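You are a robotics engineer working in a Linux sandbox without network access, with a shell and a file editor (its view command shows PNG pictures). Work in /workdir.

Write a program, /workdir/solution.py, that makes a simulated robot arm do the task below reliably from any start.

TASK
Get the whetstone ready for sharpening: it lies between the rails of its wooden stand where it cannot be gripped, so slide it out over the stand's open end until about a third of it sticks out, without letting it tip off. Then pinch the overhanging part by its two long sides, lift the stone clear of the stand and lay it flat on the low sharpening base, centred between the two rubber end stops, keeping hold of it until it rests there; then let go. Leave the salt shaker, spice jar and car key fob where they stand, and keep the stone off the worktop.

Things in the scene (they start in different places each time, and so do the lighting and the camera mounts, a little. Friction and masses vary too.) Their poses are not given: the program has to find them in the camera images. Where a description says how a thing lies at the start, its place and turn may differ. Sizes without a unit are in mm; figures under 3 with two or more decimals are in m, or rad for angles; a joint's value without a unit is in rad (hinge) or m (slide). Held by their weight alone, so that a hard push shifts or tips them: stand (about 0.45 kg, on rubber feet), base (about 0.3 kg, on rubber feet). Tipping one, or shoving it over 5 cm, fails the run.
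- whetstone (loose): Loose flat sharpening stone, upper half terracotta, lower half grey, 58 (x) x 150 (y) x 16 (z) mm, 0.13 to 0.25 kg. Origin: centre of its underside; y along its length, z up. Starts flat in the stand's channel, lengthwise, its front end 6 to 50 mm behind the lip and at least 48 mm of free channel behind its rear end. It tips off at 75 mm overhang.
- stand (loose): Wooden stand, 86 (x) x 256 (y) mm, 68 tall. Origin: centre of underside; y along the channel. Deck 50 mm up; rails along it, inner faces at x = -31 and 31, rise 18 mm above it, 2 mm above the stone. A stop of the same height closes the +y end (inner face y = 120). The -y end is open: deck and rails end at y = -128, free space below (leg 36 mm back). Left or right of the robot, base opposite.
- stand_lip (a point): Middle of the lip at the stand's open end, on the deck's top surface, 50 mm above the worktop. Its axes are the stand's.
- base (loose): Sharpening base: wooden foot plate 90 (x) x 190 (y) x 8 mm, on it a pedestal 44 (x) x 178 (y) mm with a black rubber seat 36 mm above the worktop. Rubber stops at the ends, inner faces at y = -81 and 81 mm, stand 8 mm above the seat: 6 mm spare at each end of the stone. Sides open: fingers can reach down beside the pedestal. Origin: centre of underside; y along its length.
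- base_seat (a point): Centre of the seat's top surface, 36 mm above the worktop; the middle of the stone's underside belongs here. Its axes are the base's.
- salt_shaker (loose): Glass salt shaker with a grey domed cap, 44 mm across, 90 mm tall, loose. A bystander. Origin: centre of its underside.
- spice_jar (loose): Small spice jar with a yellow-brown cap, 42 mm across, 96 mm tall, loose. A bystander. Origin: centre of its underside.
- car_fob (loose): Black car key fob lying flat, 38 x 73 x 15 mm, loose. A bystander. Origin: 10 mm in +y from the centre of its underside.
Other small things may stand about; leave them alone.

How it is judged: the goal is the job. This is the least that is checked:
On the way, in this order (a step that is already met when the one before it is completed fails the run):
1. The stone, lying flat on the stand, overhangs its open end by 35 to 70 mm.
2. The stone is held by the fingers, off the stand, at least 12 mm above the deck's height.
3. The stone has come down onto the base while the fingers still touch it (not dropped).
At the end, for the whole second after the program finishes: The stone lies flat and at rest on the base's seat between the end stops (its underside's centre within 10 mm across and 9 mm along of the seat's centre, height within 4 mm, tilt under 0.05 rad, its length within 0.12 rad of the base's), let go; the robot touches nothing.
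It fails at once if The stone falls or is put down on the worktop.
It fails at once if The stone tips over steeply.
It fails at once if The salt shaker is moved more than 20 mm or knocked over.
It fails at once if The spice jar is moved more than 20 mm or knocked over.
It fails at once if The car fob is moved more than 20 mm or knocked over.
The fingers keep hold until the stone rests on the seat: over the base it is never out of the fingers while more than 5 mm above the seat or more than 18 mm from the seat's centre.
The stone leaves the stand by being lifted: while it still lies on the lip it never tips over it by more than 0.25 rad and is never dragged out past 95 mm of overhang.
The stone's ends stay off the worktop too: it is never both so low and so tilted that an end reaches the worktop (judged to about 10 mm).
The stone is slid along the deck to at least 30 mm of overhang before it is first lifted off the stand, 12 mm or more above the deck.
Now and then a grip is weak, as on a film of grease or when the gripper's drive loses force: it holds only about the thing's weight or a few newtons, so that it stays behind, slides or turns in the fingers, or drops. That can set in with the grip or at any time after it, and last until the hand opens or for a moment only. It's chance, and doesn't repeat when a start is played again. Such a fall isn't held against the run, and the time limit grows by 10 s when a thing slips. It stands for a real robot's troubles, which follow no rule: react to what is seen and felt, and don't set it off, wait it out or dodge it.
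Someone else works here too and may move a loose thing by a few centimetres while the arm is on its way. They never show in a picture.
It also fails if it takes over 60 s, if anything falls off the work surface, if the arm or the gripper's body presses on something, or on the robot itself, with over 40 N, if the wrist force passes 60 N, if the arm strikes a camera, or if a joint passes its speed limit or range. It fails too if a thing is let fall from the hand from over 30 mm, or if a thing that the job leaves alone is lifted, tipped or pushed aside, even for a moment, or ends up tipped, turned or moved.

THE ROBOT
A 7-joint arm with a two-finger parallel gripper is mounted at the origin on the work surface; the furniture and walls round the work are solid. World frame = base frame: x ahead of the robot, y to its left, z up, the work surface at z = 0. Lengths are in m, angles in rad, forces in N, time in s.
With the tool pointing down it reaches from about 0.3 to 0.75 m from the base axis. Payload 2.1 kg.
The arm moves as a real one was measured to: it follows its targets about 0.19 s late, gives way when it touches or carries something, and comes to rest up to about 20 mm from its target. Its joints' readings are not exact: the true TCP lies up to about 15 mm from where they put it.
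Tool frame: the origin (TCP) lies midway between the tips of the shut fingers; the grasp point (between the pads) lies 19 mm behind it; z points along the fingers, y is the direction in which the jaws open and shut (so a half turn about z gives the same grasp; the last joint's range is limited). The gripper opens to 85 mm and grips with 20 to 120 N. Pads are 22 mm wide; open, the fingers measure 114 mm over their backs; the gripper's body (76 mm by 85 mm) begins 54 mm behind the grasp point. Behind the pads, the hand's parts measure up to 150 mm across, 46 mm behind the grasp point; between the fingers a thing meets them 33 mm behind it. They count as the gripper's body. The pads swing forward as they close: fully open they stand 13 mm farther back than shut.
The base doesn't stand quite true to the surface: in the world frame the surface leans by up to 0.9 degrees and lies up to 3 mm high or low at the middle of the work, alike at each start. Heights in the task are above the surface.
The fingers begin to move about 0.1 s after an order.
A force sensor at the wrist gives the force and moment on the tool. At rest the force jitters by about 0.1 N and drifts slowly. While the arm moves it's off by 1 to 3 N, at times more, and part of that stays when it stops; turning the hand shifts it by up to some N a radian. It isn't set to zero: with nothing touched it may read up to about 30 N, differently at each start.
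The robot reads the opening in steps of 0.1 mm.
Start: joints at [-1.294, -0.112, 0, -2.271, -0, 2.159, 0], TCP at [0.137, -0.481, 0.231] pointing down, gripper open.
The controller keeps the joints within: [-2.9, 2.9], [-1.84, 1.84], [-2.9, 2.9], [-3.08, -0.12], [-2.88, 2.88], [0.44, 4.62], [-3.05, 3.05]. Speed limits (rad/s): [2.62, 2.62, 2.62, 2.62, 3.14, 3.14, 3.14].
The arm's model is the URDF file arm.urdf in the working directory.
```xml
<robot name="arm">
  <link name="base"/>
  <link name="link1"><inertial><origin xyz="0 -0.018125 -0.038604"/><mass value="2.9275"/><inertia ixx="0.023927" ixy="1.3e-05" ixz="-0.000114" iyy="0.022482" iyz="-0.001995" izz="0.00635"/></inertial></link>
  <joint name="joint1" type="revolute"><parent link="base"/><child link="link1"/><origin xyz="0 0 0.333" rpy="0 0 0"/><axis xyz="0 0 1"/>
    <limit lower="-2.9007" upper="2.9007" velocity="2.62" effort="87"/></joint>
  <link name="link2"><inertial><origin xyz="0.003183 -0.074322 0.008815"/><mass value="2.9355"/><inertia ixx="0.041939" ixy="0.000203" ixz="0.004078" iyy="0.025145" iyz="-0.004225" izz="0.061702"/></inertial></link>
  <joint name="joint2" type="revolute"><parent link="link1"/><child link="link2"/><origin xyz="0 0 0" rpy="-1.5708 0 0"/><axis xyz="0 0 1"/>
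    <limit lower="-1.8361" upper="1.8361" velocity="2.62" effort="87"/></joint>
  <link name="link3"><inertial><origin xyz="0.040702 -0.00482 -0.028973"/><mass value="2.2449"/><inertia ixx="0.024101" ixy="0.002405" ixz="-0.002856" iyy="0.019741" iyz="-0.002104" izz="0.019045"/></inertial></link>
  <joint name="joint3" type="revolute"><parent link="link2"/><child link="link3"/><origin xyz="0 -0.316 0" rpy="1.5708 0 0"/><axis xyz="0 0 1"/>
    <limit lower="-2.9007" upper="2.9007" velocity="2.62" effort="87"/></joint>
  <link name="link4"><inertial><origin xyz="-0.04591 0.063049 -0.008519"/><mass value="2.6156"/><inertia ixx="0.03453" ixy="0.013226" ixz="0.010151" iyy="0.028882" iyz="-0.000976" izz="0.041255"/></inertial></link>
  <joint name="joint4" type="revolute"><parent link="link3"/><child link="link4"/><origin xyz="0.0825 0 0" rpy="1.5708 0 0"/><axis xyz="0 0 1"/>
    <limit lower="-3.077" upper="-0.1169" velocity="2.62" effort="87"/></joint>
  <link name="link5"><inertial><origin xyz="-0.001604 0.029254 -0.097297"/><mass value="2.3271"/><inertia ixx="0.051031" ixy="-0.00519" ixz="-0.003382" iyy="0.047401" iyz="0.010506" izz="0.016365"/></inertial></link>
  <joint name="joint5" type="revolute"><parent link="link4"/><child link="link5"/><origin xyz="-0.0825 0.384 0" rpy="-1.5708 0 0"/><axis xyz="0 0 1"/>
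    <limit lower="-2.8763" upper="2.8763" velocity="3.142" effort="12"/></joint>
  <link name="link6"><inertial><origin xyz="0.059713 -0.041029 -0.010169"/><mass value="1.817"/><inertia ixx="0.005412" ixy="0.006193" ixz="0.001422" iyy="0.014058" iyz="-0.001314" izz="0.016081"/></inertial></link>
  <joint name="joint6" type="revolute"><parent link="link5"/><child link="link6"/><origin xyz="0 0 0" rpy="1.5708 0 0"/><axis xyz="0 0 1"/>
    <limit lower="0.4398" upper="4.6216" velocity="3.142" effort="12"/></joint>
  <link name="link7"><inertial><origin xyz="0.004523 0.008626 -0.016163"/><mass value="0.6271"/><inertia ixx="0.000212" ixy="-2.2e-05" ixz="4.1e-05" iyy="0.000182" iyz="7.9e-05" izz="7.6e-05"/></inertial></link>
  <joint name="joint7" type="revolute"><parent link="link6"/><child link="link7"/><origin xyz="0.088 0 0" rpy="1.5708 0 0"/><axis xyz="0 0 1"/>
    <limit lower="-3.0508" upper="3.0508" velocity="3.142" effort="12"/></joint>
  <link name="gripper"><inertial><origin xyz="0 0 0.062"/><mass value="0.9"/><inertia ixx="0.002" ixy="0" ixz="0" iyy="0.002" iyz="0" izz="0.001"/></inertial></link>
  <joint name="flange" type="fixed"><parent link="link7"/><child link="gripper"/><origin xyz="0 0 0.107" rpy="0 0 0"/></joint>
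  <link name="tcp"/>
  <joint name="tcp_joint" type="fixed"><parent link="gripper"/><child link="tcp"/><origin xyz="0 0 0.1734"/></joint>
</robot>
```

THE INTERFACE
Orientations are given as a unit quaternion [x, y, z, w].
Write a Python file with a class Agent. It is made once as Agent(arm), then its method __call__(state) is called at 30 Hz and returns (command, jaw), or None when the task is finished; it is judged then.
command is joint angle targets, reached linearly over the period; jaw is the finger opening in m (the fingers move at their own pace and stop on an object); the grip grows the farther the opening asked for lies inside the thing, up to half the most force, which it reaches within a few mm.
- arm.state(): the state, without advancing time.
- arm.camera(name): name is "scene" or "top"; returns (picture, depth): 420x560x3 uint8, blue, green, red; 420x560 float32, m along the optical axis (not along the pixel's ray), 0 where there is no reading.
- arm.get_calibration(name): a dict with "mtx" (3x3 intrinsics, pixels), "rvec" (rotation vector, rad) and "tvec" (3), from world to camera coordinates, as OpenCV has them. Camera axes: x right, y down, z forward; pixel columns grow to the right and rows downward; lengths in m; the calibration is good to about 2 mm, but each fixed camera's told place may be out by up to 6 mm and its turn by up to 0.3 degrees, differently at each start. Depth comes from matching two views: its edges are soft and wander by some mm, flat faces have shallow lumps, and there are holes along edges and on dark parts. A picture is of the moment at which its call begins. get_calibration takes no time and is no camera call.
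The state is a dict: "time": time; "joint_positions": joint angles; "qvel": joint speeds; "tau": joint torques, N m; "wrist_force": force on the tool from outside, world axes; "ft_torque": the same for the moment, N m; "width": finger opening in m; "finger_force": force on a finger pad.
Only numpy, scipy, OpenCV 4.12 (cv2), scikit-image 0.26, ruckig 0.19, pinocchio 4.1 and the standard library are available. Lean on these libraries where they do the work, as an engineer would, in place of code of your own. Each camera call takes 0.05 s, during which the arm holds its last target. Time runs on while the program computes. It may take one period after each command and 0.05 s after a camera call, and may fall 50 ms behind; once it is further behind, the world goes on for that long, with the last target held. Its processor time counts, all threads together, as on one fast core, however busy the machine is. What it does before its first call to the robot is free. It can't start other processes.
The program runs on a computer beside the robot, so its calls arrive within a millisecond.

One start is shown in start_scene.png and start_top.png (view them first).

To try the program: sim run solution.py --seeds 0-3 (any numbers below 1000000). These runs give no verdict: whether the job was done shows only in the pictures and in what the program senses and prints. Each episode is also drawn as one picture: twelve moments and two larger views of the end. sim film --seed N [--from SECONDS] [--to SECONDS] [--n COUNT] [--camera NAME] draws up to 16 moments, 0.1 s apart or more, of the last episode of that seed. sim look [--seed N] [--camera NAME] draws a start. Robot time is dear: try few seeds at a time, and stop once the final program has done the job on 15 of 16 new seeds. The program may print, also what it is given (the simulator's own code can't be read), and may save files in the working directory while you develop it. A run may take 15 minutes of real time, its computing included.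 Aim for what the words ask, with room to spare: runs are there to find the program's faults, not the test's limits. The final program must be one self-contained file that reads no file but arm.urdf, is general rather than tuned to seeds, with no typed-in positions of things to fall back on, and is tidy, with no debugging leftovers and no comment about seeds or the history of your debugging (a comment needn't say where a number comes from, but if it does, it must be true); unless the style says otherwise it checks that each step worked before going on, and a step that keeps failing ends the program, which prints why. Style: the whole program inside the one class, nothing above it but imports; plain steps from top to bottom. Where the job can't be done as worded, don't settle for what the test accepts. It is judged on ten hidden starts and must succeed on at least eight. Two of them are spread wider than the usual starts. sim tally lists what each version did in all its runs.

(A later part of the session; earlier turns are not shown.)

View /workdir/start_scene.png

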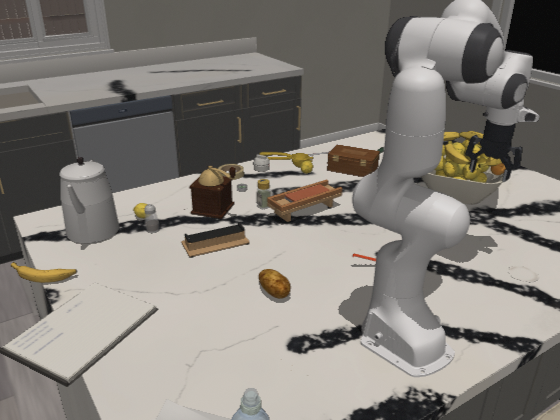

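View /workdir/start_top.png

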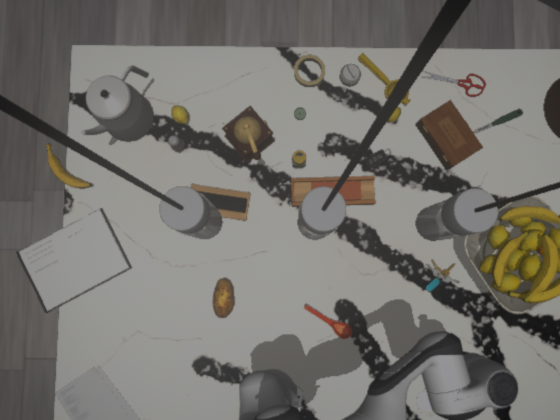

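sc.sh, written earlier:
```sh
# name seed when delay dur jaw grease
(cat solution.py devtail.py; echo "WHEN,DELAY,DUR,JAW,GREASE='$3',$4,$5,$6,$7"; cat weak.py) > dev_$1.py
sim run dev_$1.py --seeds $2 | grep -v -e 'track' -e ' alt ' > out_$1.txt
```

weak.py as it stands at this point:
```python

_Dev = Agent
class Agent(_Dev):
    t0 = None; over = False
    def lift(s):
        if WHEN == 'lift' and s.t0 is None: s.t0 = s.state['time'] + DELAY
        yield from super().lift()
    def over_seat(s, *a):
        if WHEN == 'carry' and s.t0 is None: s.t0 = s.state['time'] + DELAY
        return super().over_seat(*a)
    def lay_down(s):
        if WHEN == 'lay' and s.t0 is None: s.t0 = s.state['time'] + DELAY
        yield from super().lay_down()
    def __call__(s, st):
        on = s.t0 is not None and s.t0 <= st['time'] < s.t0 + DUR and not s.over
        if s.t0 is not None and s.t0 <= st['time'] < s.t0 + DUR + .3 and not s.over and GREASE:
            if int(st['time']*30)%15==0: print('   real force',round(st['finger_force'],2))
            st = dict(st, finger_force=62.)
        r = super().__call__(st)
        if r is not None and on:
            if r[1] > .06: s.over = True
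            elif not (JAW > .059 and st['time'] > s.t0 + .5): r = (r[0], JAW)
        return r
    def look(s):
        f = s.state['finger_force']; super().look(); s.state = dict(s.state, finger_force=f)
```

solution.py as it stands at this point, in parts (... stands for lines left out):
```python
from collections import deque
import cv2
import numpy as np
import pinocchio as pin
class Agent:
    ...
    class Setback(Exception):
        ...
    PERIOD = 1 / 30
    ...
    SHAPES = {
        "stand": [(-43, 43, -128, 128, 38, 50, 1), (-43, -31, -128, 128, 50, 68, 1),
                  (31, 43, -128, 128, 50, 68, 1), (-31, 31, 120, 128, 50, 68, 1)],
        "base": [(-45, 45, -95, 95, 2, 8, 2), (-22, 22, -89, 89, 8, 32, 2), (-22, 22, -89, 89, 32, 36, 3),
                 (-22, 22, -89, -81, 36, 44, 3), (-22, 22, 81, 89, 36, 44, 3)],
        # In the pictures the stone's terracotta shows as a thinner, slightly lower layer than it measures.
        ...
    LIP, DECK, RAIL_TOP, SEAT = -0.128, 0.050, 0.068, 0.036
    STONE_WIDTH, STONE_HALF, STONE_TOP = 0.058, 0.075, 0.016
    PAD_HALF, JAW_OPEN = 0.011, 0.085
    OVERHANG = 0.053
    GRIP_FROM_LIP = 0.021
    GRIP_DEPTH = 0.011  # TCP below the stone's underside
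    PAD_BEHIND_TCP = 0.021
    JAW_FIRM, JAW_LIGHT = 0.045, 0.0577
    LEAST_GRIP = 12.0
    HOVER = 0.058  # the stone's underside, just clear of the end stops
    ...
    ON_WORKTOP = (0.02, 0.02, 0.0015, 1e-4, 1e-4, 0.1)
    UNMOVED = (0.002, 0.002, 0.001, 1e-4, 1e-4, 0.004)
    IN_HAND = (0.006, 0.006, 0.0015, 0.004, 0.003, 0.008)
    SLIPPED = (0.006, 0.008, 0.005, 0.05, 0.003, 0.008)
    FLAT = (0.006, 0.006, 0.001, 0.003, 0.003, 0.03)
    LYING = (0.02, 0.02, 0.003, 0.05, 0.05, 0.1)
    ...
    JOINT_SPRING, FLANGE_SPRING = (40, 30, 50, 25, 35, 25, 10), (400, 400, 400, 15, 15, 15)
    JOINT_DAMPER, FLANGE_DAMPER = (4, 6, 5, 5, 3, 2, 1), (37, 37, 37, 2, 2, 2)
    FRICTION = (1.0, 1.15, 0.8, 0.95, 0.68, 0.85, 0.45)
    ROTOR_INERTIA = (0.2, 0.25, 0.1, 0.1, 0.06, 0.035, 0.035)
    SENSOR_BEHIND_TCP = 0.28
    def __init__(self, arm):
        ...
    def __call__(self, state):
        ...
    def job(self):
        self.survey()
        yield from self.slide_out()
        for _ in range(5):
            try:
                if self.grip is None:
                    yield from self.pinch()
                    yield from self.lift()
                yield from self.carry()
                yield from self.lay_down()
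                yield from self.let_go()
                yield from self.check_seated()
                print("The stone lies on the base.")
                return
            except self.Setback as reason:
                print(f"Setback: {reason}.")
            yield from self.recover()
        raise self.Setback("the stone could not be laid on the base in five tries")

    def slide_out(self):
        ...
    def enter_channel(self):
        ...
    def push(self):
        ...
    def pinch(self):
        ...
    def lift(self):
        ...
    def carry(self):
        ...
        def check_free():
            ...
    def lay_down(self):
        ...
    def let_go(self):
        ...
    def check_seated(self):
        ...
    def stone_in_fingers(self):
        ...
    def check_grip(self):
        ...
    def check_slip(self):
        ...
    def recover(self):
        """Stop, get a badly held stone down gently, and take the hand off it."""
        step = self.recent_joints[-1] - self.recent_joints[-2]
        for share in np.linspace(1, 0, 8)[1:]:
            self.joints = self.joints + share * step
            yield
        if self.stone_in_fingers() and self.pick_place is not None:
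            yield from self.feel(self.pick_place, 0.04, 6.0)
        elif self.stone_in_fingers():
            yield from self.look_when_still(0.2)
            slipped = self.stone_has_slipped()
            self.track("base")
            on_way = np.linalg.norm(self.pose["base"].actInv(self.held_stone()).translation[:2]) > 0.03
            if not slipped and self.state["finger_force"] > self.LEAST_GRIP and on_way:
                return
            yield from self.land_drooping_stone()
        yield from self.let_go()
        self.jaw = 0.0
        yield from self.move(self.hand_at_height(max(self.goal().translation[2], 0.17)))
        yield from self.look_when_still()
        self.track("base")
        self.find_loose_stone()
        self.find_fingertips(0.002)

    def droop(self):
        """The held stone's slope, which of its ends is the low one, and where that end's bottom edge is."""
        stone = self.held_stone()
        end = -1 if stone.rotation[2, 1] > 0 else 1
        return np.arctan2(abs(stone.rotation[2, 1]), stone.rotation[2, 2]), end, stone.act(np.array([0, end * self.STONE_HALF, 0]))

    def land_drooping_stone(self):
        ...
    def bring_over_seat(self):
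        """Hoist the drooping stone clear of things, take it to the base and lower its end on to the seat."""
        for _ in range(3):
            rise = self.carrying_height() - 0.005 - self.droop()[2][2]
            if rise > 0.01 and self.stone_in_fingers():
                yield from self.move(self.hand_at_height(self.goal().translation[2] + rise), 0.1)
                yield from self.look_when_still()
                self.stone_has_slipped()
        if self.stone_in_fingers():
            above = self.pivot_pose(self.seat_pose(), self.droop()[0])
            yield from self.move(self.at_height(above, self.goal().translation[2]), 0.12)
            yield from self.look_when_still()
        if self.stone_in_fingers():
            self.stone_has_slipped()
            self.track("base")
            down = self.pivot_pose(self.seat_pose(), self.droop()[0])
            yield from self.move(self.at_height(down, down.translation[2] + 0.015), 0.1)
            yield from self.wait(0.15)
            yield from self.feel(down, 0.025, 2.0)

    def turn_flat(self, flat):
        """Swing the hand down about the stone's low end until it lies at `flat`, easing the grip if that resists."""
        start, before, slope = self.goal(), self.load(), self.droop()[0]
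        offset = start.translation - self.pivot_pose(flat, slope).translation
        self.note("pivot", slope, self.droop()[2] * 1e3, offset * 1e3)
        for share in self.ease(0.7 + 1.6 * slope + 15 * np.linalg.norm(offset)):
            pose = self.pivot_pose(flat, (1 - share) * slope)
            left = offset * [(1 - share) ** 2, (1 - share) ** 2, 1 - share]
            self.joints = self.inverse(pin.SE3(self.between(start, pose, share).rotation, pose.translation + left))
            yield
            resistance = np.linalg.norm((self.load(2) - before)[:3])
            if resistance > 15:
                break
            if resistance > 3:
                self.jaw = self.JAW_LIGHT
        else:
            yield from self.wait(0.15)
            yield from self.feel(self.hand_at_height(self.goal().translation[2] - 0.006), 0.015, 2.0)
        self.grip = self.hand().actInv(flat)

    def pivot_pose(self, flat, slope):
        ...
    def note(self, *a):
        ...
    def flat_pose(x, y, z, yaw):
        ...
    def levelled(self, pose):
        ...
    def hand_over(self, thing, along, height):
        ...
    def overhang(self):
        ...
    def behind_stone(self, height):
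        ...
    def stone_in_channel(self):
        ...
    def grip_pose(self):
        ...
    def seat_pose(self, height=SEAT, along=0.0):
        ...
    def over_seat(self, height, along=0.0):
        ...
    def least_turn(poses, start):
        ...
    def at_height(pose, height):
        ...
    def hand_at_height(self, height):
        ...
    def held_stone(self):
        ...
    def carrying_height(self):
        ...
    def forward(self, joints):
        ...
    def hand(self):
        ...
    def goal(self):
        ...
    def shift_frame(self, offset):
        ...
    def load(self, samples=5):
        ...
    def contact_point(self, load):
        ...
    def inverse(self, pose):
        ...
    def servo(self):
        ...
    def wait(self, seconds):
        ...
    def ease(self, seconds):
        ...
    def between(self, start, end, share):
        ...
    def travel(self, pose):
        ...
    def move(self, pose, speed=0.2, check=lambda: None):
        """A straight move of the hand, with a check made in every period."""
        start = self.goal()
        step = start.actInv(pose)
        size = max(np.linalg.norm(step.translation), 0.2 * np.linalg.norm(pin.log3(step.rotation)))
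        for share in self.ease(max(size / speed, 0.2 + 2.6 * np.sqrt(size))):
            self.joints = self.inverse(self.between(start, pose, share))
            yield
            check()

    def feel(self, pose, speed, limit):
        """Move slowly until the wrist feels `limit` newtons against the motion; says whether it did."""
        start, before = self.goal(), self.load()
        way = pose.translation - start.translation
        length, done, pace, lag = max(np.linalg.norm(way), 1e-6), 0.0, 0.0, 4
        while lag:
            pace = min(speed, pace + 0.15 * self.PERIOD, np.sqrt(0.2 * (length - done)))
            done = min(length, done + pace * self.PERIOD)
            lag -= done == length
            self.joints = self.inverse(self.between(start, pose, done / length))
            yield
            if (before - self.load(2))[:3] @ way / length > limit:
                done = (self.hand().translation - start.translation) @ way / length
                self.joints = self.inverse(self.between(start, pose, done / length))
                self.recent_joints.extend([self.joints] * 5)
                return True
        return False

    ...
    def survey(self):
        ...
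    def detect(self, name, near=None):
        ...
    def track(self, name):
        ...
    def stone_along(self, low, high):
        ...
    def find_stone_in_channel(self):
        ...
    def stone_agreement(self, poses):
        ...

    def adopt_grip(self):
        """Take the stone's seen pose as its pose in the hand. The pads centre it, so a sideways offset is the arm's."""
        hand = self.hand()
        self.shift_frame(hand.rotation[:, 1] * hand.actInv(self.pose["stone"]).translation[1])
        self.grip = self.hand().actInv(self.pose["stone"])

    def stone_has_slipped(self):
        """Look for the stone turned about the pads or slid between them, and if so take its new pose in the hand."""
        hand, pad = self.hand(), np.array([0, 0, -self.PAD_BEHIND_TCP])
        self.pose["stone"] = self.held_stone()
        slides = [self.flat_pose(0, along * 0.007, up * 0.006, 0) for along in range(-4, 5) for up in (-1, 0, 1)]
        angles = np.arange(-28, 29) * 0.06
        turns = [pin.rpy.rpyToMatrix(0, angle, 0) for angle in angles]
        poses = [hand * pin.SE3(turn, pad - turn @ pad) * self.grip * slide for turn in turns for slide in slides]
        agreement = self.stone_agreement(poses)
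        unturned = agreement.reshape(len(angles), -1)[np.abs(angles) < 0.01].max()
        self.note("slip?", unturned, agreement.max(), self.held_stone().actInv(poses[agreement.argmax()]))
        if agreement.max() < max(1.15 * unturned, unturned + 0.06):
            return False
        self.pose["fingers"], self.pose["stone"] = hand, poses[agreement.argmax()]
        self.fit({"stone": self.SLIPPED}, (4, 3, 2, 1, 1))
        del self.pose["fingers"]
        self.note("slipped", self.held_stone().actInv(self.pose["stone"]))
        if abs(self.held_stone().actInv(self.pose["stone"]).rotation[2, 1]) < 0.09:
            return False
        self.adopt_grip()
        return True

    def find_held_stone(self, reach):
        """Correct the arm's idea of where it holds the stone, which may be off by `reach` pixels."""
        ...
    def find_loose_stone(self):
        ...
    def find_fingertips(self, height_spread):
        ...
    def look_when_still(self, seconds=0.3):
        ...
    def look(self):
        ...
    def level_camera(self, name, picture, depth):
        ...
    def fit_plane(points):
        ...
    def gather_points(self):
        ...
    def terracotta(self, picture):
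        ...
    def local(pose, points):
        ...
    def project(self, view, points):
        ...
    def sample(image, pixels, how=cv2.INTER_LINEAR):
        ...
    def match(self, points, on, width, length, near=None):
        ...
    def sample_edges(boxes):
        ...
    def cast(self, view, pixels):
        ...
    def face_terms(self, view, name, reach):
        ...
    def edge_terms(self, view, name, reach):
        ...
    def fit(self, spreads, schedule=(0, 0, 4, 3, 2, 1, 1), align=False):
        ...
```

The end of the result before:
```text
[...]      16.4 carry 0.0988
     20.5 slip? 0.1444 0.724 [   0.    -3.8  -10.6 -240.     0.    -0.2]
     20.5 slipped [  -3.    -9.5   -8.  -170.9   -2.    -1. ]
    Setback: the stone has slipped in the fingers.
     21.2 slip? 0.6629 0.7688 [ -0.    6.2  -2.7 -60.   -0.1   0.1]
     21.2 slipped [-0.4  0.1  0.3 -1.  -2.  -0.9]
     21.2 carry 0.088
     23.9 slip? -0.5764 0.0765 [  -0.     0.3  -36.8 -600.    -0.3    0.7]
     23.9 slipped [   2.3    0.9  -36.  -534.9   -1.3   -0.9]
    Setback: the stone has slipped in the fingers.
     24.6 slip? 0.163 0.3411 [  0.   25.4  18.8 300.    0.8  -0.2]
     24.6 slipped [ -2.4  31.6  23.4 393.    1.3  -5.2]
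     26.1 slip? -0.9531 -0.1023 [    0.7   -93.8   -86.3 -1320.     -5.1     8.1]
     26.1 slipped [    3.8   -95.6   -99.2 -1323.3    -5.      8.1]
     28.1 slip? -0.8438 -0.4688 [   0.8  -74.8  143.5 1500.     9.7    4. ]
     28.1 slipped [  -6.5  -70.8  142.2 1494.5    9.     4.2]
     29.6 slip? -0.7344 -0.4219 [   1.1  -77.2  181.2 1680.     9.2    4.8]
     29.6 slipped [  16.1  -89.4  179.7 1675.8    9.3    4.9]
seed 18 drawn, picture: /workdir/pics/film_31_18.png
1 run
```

```bash
cd /workdir; grep 'real f' out_B.txt | tr '\n' ' '; sim film --seed 18 --from 21 --to 32 --n 12 --camera scene; python3 -c "
import cv2,glob,os,numpy as np
f=max(glob.glob('pics/part*'),key=os.path.getmtime);im=cv2.imread(f);print(f,im.shape)
t=[cv2.resize(im[r*225+70:r*225+170,c*300+80:c*300+190],None,fx=3.5,fy=3.5,interpolation=cv2.INTER_CUBIC) for r in range(3) for c in range(4)]
cv2.imwrite('m.png',np.vstack([np.hstack(t[i:i+4]) for i in (0,4,8)]))"
```

View /workdir/m.png

```text
       real force 20.58        real force 20.57        real force 20.57        real force 20.56        real force 20.57        real force 20.59        real force 20.58        real force 20.58        real force 20.58        real force 20.58        real force 20.58        real force 20.58        real force 20.58        real force 20.71        real force 20.7 picture: /workdir/pics/part_1_18.png
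pics/part_1_18.png (675, 1200, 3)
```

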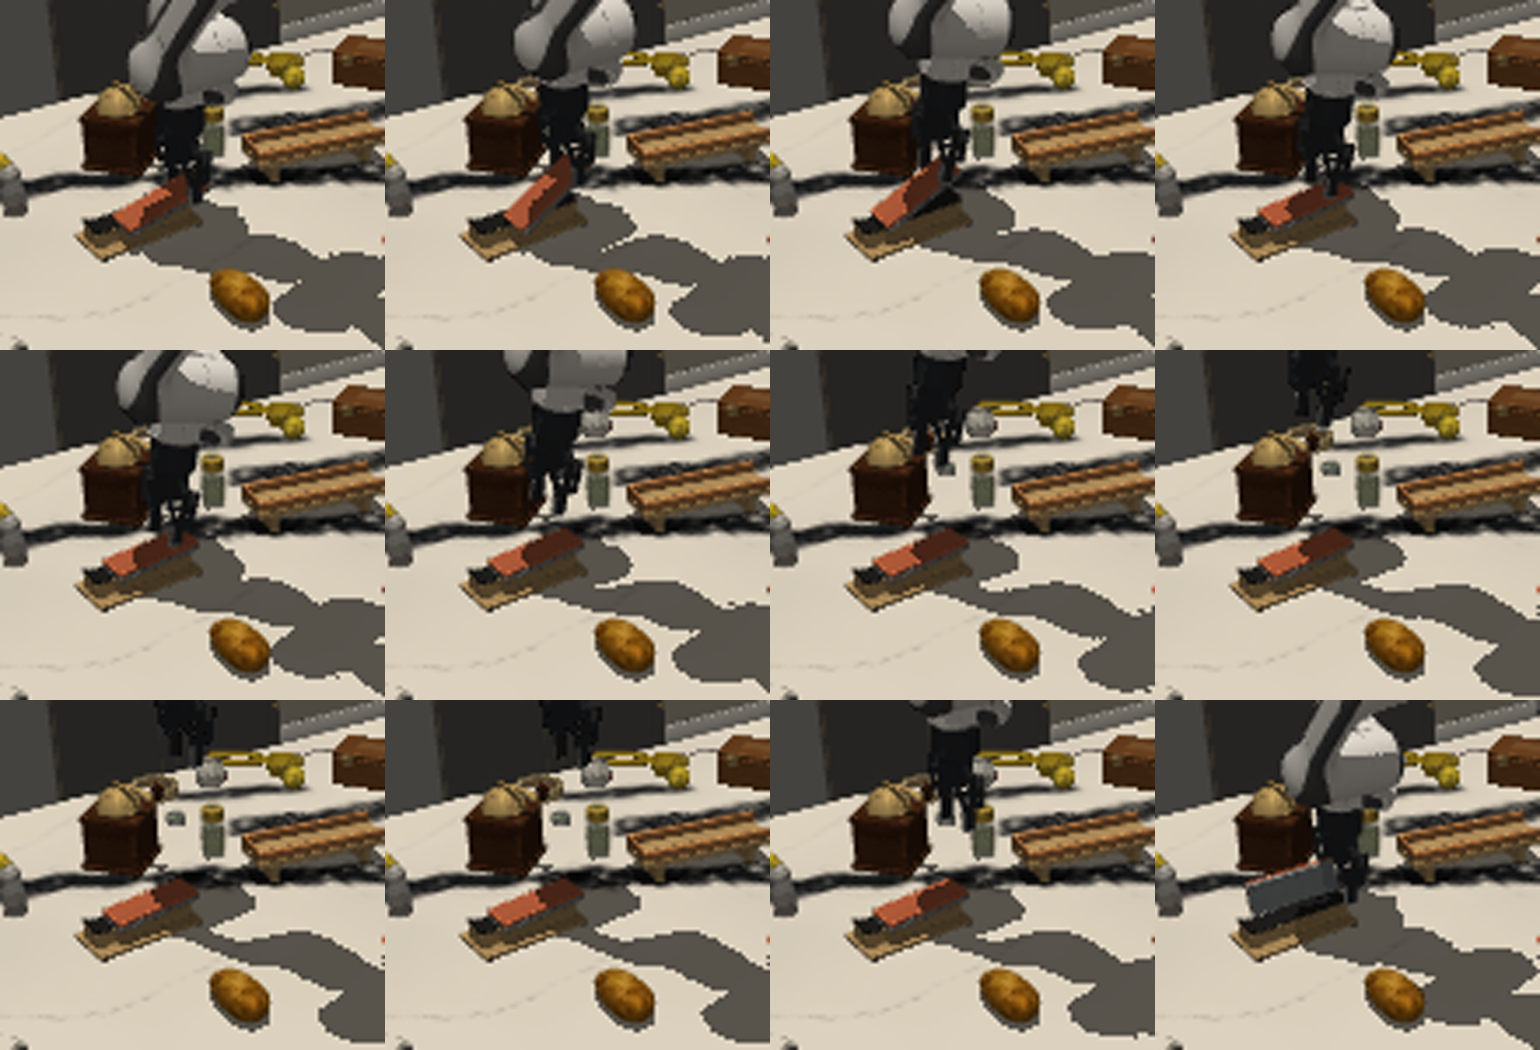

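```bash
cd /workdir; python3 - <<'E'
exec(open('ed.py').read())
sub('''        for _ in range(5):
            try:''','''        raise self.Setback("the stone could not be laid''','''        for attempt in range(5):
            try:
                if attempt:
                    yield from self.recover()
                if self.grip is None:
                    yield from self.pinch()
                    yield from self.lift()
                yield from self.carry()
                yield from self.lay_down()
                yield from self.let_go()
                yield from self.check_seated()
                print("The stone lies on the base.")
                return
            except self.Setback as reason:
                print(f"Setback: {reason}.")
''')
sub('''        step = self.recent_joints[-1]''','''        yield from self.let_go()
        self.jaw = 0.0''','''        step = self.recent_joints[-1] - self.recent_joints[-2]
        for share in np.linspace(1, 0, 8)[1:]:
            self.joints = self.joints + share * step
            yield
        if self.stone_in_fingers() and self.pick_place is not None:
            yield from self.feel(self.pick_place, 0.04, 6.0)
        elif (yield from self.look_at_grip()):
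            on_way = np.linalg.norm(self.pose["base"].actInv(self.held_stone()).translation[:2]) > 0.05
            if on_way and self.droop()[0] < 0.07 and self.state["finger_force"] > self.LEAST_GRIP:
                return
            yield from self.land_drooping_stone()
''')
rep('''    def droop(self)''','''    def look_at_grip(self):
        """See how the stone now sits in the hand and where the base is; says whether the stone is still held."""
        if self.stone_in_fingers():
            yield from self.look_when_still(0.25)
            self.stone_has_slipped()
            self.track("base")
        return self.stone_in_fingers()

    def droop(self)''')
sub('''        for _ in range(3):
            rise''','''    def turn_flat''','''        for _ in range(3):
            rise = self.carrying_height() - 0.005 - self.droop()[2][2]
            if rise < 0.01:
                break
            yield from self.move(self.hand_at_height(self.goal().translation[2] + rise), 0.1)
            if not (yield from self.look_at_grip()):
                return
        yield from self.move(self.at_height(self.pivot_pose(self.seat_pose(), self.droop()[0]), self.goal().translation[2]), 0.12)
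        if (yield from self.look_at_grip()):
            down = self.pivot_pose(self.seat_pose(), self.droop()[0])
            yield from self.move(self.at_height(down, down.translation[2] + 0.015), 0.1)
            yield from self.wait(0.15)
            yield from self.feel(down, 0.025, 2.0)

''')
sub('    def stone_has_slipped','''        self.pose["fingers"], self.pose["stone"] = hand, poses''','''    def stone_has_slipped(self):
        """Look whether the stone has turned about the pads or fallen out, and if so update its pose in the hand."""
        hand, pad = self.hand(), np.array([0, 0, -self.PAD_BEHIND_TCP])
        self.pose["stone"], pinched = self.held_stone(), self.grip.actInv(pad)
        # The pads may have slid to any nearby place on the stone's side.
        places = [np.array([0, along, height]) for along in pinched[1] + np.arange(-5, 6) * 0.007
                  for height in np.arange(-1, 5) * 0.006 if abs(along) < self.STONE_HALF + 0.005]
        angles = np.arange(-27, 28) * 0.06
        turns = [self.grip.rotation @ pin.rpy.rpyToMatrix(angle, 0, 0) for angle in angles]
        poses = [hand * pin.SE3(turn, pad - turn @ place) for turn in turns for place in places]
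        agreement = self.stone_agreement(poses)
        unturned = agreement.reshape(len(angles), -1)[np.abs(angles) < 0.01].max()
        self.note("slip?", unturned, agreement.max(), self.held_stone().actInv(poses[agreement.argmax()]))
        if unturned < -0.15 and agreement.max() < 0.15:
            self.grip = None
            return True
        if agreement.max() < max(1.15 * unturned, unturned + 0.05, 0.08):
            return False
''')
rep('''        start = self.goal()
        step = start.actInv(pose)''','''        start, before = self.goal(), self.load()
        step = start.actInv(pose)''')
rep('''            yield
            check()
''','''            yield
            check()
            if (before - self.load(2))[:3] @ (pose.translation - start.translation) > 10 * max(size, 0.005):
                raise self.Setback("the hand has run into something")
''')
save()
s=open('weak.py').read()
i=s.index("            elif not (JAW");j=s.index("        return r")
s=s[:i]+'''            elif JAW > .05: r = (r[0], JAW)
            else:
                if not hasattr(s, 'wj'): s.wj, s.z, s.n = .0579, 0, 0
                s.n += 1; s.z = s.z + 1 if real < .05 else 0
                if s.n > 4: s.wj += np.clip(real - JAW * 100, -5, 8) / 45000 * .2
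                r = (r[0], s.wj if s.z < 14 else r[1])
'''+s[j:]
s=s.replace("        on = s.t0","        real = st['finger_force']\n        on = s.t0")
open('weak.py','w').write(s)
E
sh sc.sh E 18 lay -.3 99 .012 1; sh sc.sh B 19 carry -.3 99 .012 1; sh sc.sh D 21 carry .9 .5 .0595 0; tail -n +1 out_[EBD].txt
```

```text
==> out_B.txt <==
seed 19: ran (43.17 s, 3.1 s of it while the program computed)
  peaks (forces smoothed over 0.04 s; joint_speed as a share of its limit): {'wrist_N': 9.61, 'joint_speed': 0.64}
  printed:
      4.4 overhang -48.0
      4.4 tips [-9.8 15.4 -4.6] 15.8718
      6.7 deck True -3.0202
     10.1 pushed 52.8516
     12.9 overhang 47.0
     16.1 grip 0.057 63.9139 [-0.9 -0.8  1.6 -0.2  0.3  0. ] [  -49.5     0.     -9.9 -3140.3    -0.2 -1569.9]
     17.1 slip? 0.1441 0.1675 [   0.    -0.4    5.2 -120.    -0.     0. ]
     17.1 carry 0.0941
       real force 16.27
       real force 2.74
    Setback: the stone has struck something.
       real force 4.33
     19.4 slip? 0.0936 0.6452 [   0.    -5.8  -15.  -300.     0.     0. ]
     19.4 slipped [   0.7   -9.8  -10.  -246.3   -0.6    0.7]
       real force 0.0
     20.6 slip? -0.5781 -0.0156 [   0.   -48.8   89.6 1560.     0.     0. ]
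     23.3 loose [ 511.4 -137.6  106.8   -2.9  -11.8 -106.3] [  764.7    96.8    50.4   337.7  -545.2 -1038.9] [-100.  -14.]
    Setback: the stone is not to be seen lying face up.
     25.9 loose [  780.    106.6    24.8   281.6     2.6 -1034.1] [ 504.1 -135.2   68.9   -3.6 -105.8 -125.5] [ 5.4 51. ]
     25.9 tips [-2.8 -7.9 -1. ] 6.9837
    Setback: there is no room for the fingers beside the stone.
     28.6 loose [ 503.4 -134.5   69.5   -1.7 -119.1 -122.3] [ 176.6 -161.3  -10.   -29.5    9.7  263.4] [53.1 25.7]
     28.6 tips [6.7 6.3 1.9] 30.063
     33.2 grip 0.0567 63.5029 [-0.2 -0.6  1.4 -0.1 -0.1 -0. ] [  -29.7    -0.     -2.8  3140.4    -2.9 -1570.4]
     34.1 slip? 0.4349 0.4661 [-0.  -5.6 -4.4 60.   0.   0. ]
     34.1 carry 0.0922
     37.3 slip? 0.3598 0.3892 [ -0.   -1.1  -1.6 -60.    0.   -0. ]
     37.3 held [-5.8 -2.3 -1.2 -1.7  0.8  2.5]
     37.3 over base [-6.7 -2.6 56.9 -3.6  2.4  1.9]
     39.5 slip? 0.5332 0.5523 [ -0.1   5.9  -2.  -60.    0.   -0. ]
     39.5 held [-0.9 -0.1 -1.1 -1.3  3.   3. ]
     39.5 touchdown True 3.0283 11.0084 [-0.6 -0.3  1.9]
     41.7 final [-3.2 -0.9 36.4 -0.  -3.9 -8.4] 0.7005
    The stone lies on the base.
    data/r_225703668.pkl
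seed 19 drawn, picture: /workdir/pics/film_35_19.png
1 run

==> out_D.txt <==
seed 21: ran (36.75 s, 2.12 s of it while the program computed)
  peaks (forces smoothed over 0.04 s; joint_speed as a share of its limit): {'wrist_N': 7.15, 'joint_speed': 0.6}
  printed:
      4.8 overhang -16.0
      4.8 tips [-13.7   6.7   4.7] 18.2885
      7.3 deck True -0.7284
     10.1 pushed 52.8759
     13.0 overhang 50.0
     16.1 grip 0.0569 63.9836 [ 0.6  0.2  0.5  0.  -0.1 -0. ] [  -45.8    -0.    -10.4  3140.8    -1.  -1571. ]
     17.1 slip? 0.7562 0.792 [ -0.   -0.8  -4.1 -60.    0.   -0. ]
     17.1 carry 0.0926
    Setback: the grip has lost its force.
     19.5 slip? -0.6346 0.0086 [   -0.    -54.6   -40.3 -1260.      0.     -0. ]
     22.3 loose [ 462.   -66.2   88.5   51.3    9.9 -113.7] [ 465.4  -65.3   40.7   55.9  -40.  -113.5] [-121.2   72.8]
     22.3 tips [9.1 2.8 1.7] 12.9097
     27.1 grip 0.0571 64.2023 [-0.1 -0.1  0.3 -0.   0.1 -0. ] [    0.     -0.    -10.9  3140.6    -0.5 -1571.6]
     28.1 slip? 0.6299 0.6299 [-0.  -0.  -1.9 -0.   0.   0. ]
     28.1 carry 0.088
     30.7 slip? 0.563 0.563 [-0.   7.  -1.9 -0.   0.   0. ]
     30.7 held [ 2.   0.5  0.   2.3 -0.8 11.1]
     30.7 over base [ 2.4  0.5 57.9  2.8  0.2  7.8]
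     33.0 slip? 0.5311 0.5311 [ 0.  -7.  -1.9 -0.   0.   0. ]
     33.0 held [ 0.9  0.3 -0.5 -2.9 -1.  -0.1]
     33.0 touchdown True 1.4943 -50.0789 [1.5 0.9 1. ]
     35.3 final [ 0.5  0.2 37.  -1.5 -1.4 -4. ] 0.7245
    The stone lies on the base.
    data/r_225756381.pkl
seed 21 drawn, picture: /workdir/pics/film_36_21.png
1 run

==> out_E.txt <==
seed 18: ran (39.5 s, 2.57 s of it while the program computed)
  peaks (forces smoothed over 0.04 s; joint_speed as a share of its limit): {'wrist_N': 8.12, 'joint_speed': 0.9}; upsets: ['base was moved 35 mm at 18.6 s']
  printed:
      4.3 overhang -19.0
      4.3 tips [ -3.2   3.1 -10.5] 6.4391
      6.6 deck True -1.8465
      9.5 pushed 52.7247
     12.4 overhang 47.0
     15.5 grip 0.0569 65.2578 [ 0.  -0.2  0.1 -0.   0.  -0. ] [  -49.      0.    -10.5  3140.7    -0.9 -1571. ]
     16.5 slip? 0.5226 0.6222 [ -0.   -0.8  -4.5 -60.   -0.    0. ]
     16.5 slipped [-0.9 -2.  -2.  13.8 -1.  -0.4]
     16.5 carry 0.0988
     20.6 slip? 0.4659 0.609 [  -0.   -15.6   -1.7 -180.    -0.     0. ]
     20.6 slipped [  -1.6   -9.1   -1.1 -108.1   -1.1   -2.6]
    Setback: the stone has slipped in the fingers.
       real force 1.78
     21.4 slip? 0.5241 0.7447 [   0.1    5.2  -10.4 -120.     0.     0. ]
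     21.4 slipped [ -2.5  -1.   -6.4 -74.3  -1.8  -1. ]
       real force 0.78
     22.7 slip? -0.0083 0.753 [   0.1    4.3  -26.1 -420.     0.     0. ]
     22.7 slipped [  -3.8   -3.5  -19.  -338.3   -1.1    1. ]
       real force 1.16
       real force 1.11
       real force 0.89
       real force 0.91
     24.1 slip? -0.1599 0.7369 [   0.1   -6.4  -24.2 -540.     0.     0. ]
     24.1 slipped [   1.2   -4.4  -23.4 -477.6   -2.7    0.4]
       real force 1.07
       real force 0.23
     25.5 slip? -0.3081 0.6805 [   0.2    7.4  -42.7 -540.     0.     0. ]
     25.5 slipped [   0.6   11.6  -40.9 -501.2   -0.3    5.6]
       real force 1.42
       real force 2.11
       real force 1.61
     27.2 slip? -0.5048 0.439 [  -0.1  -18.1  -25.7 -360.     0.     0. ]
     27.2 slipped [  -8.5   -8.3  -28.5 -382.2    0.6    6.2]
       real force 1.48
       real force 0.0
       real force 0.0
       real force 0.0
     31.1 loose [570.5 245.4 113.5 -15.8  28.1 -16.1] [ 226.1 -185.4    0.8  198.9  179.1 -690.7] [-100.   -14.9]
    Setback: the stone is not to be seen lying face up.
     33.7 loose [ 227.6 -185.3   -8.5  -29.3   37.6 -699.8] [35.]
     33.7 tips [ 9.8 -2.7  0.1] 24.5404
    Setback: the hand cannot reach [ 0.2 -0.2  0.2].
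    Setback: the hand cannot reach [ 0.2 -0.2  0.2].
    Setback: the hand cannot reach [ 0.2 -0.2  0.2].
    Giving up: the stone could not be laid on the base in five tries.
    data/r_225635707.pkl
seed 18 drawn, picture: /workdir/pics/film_34_18.png
1 run
```

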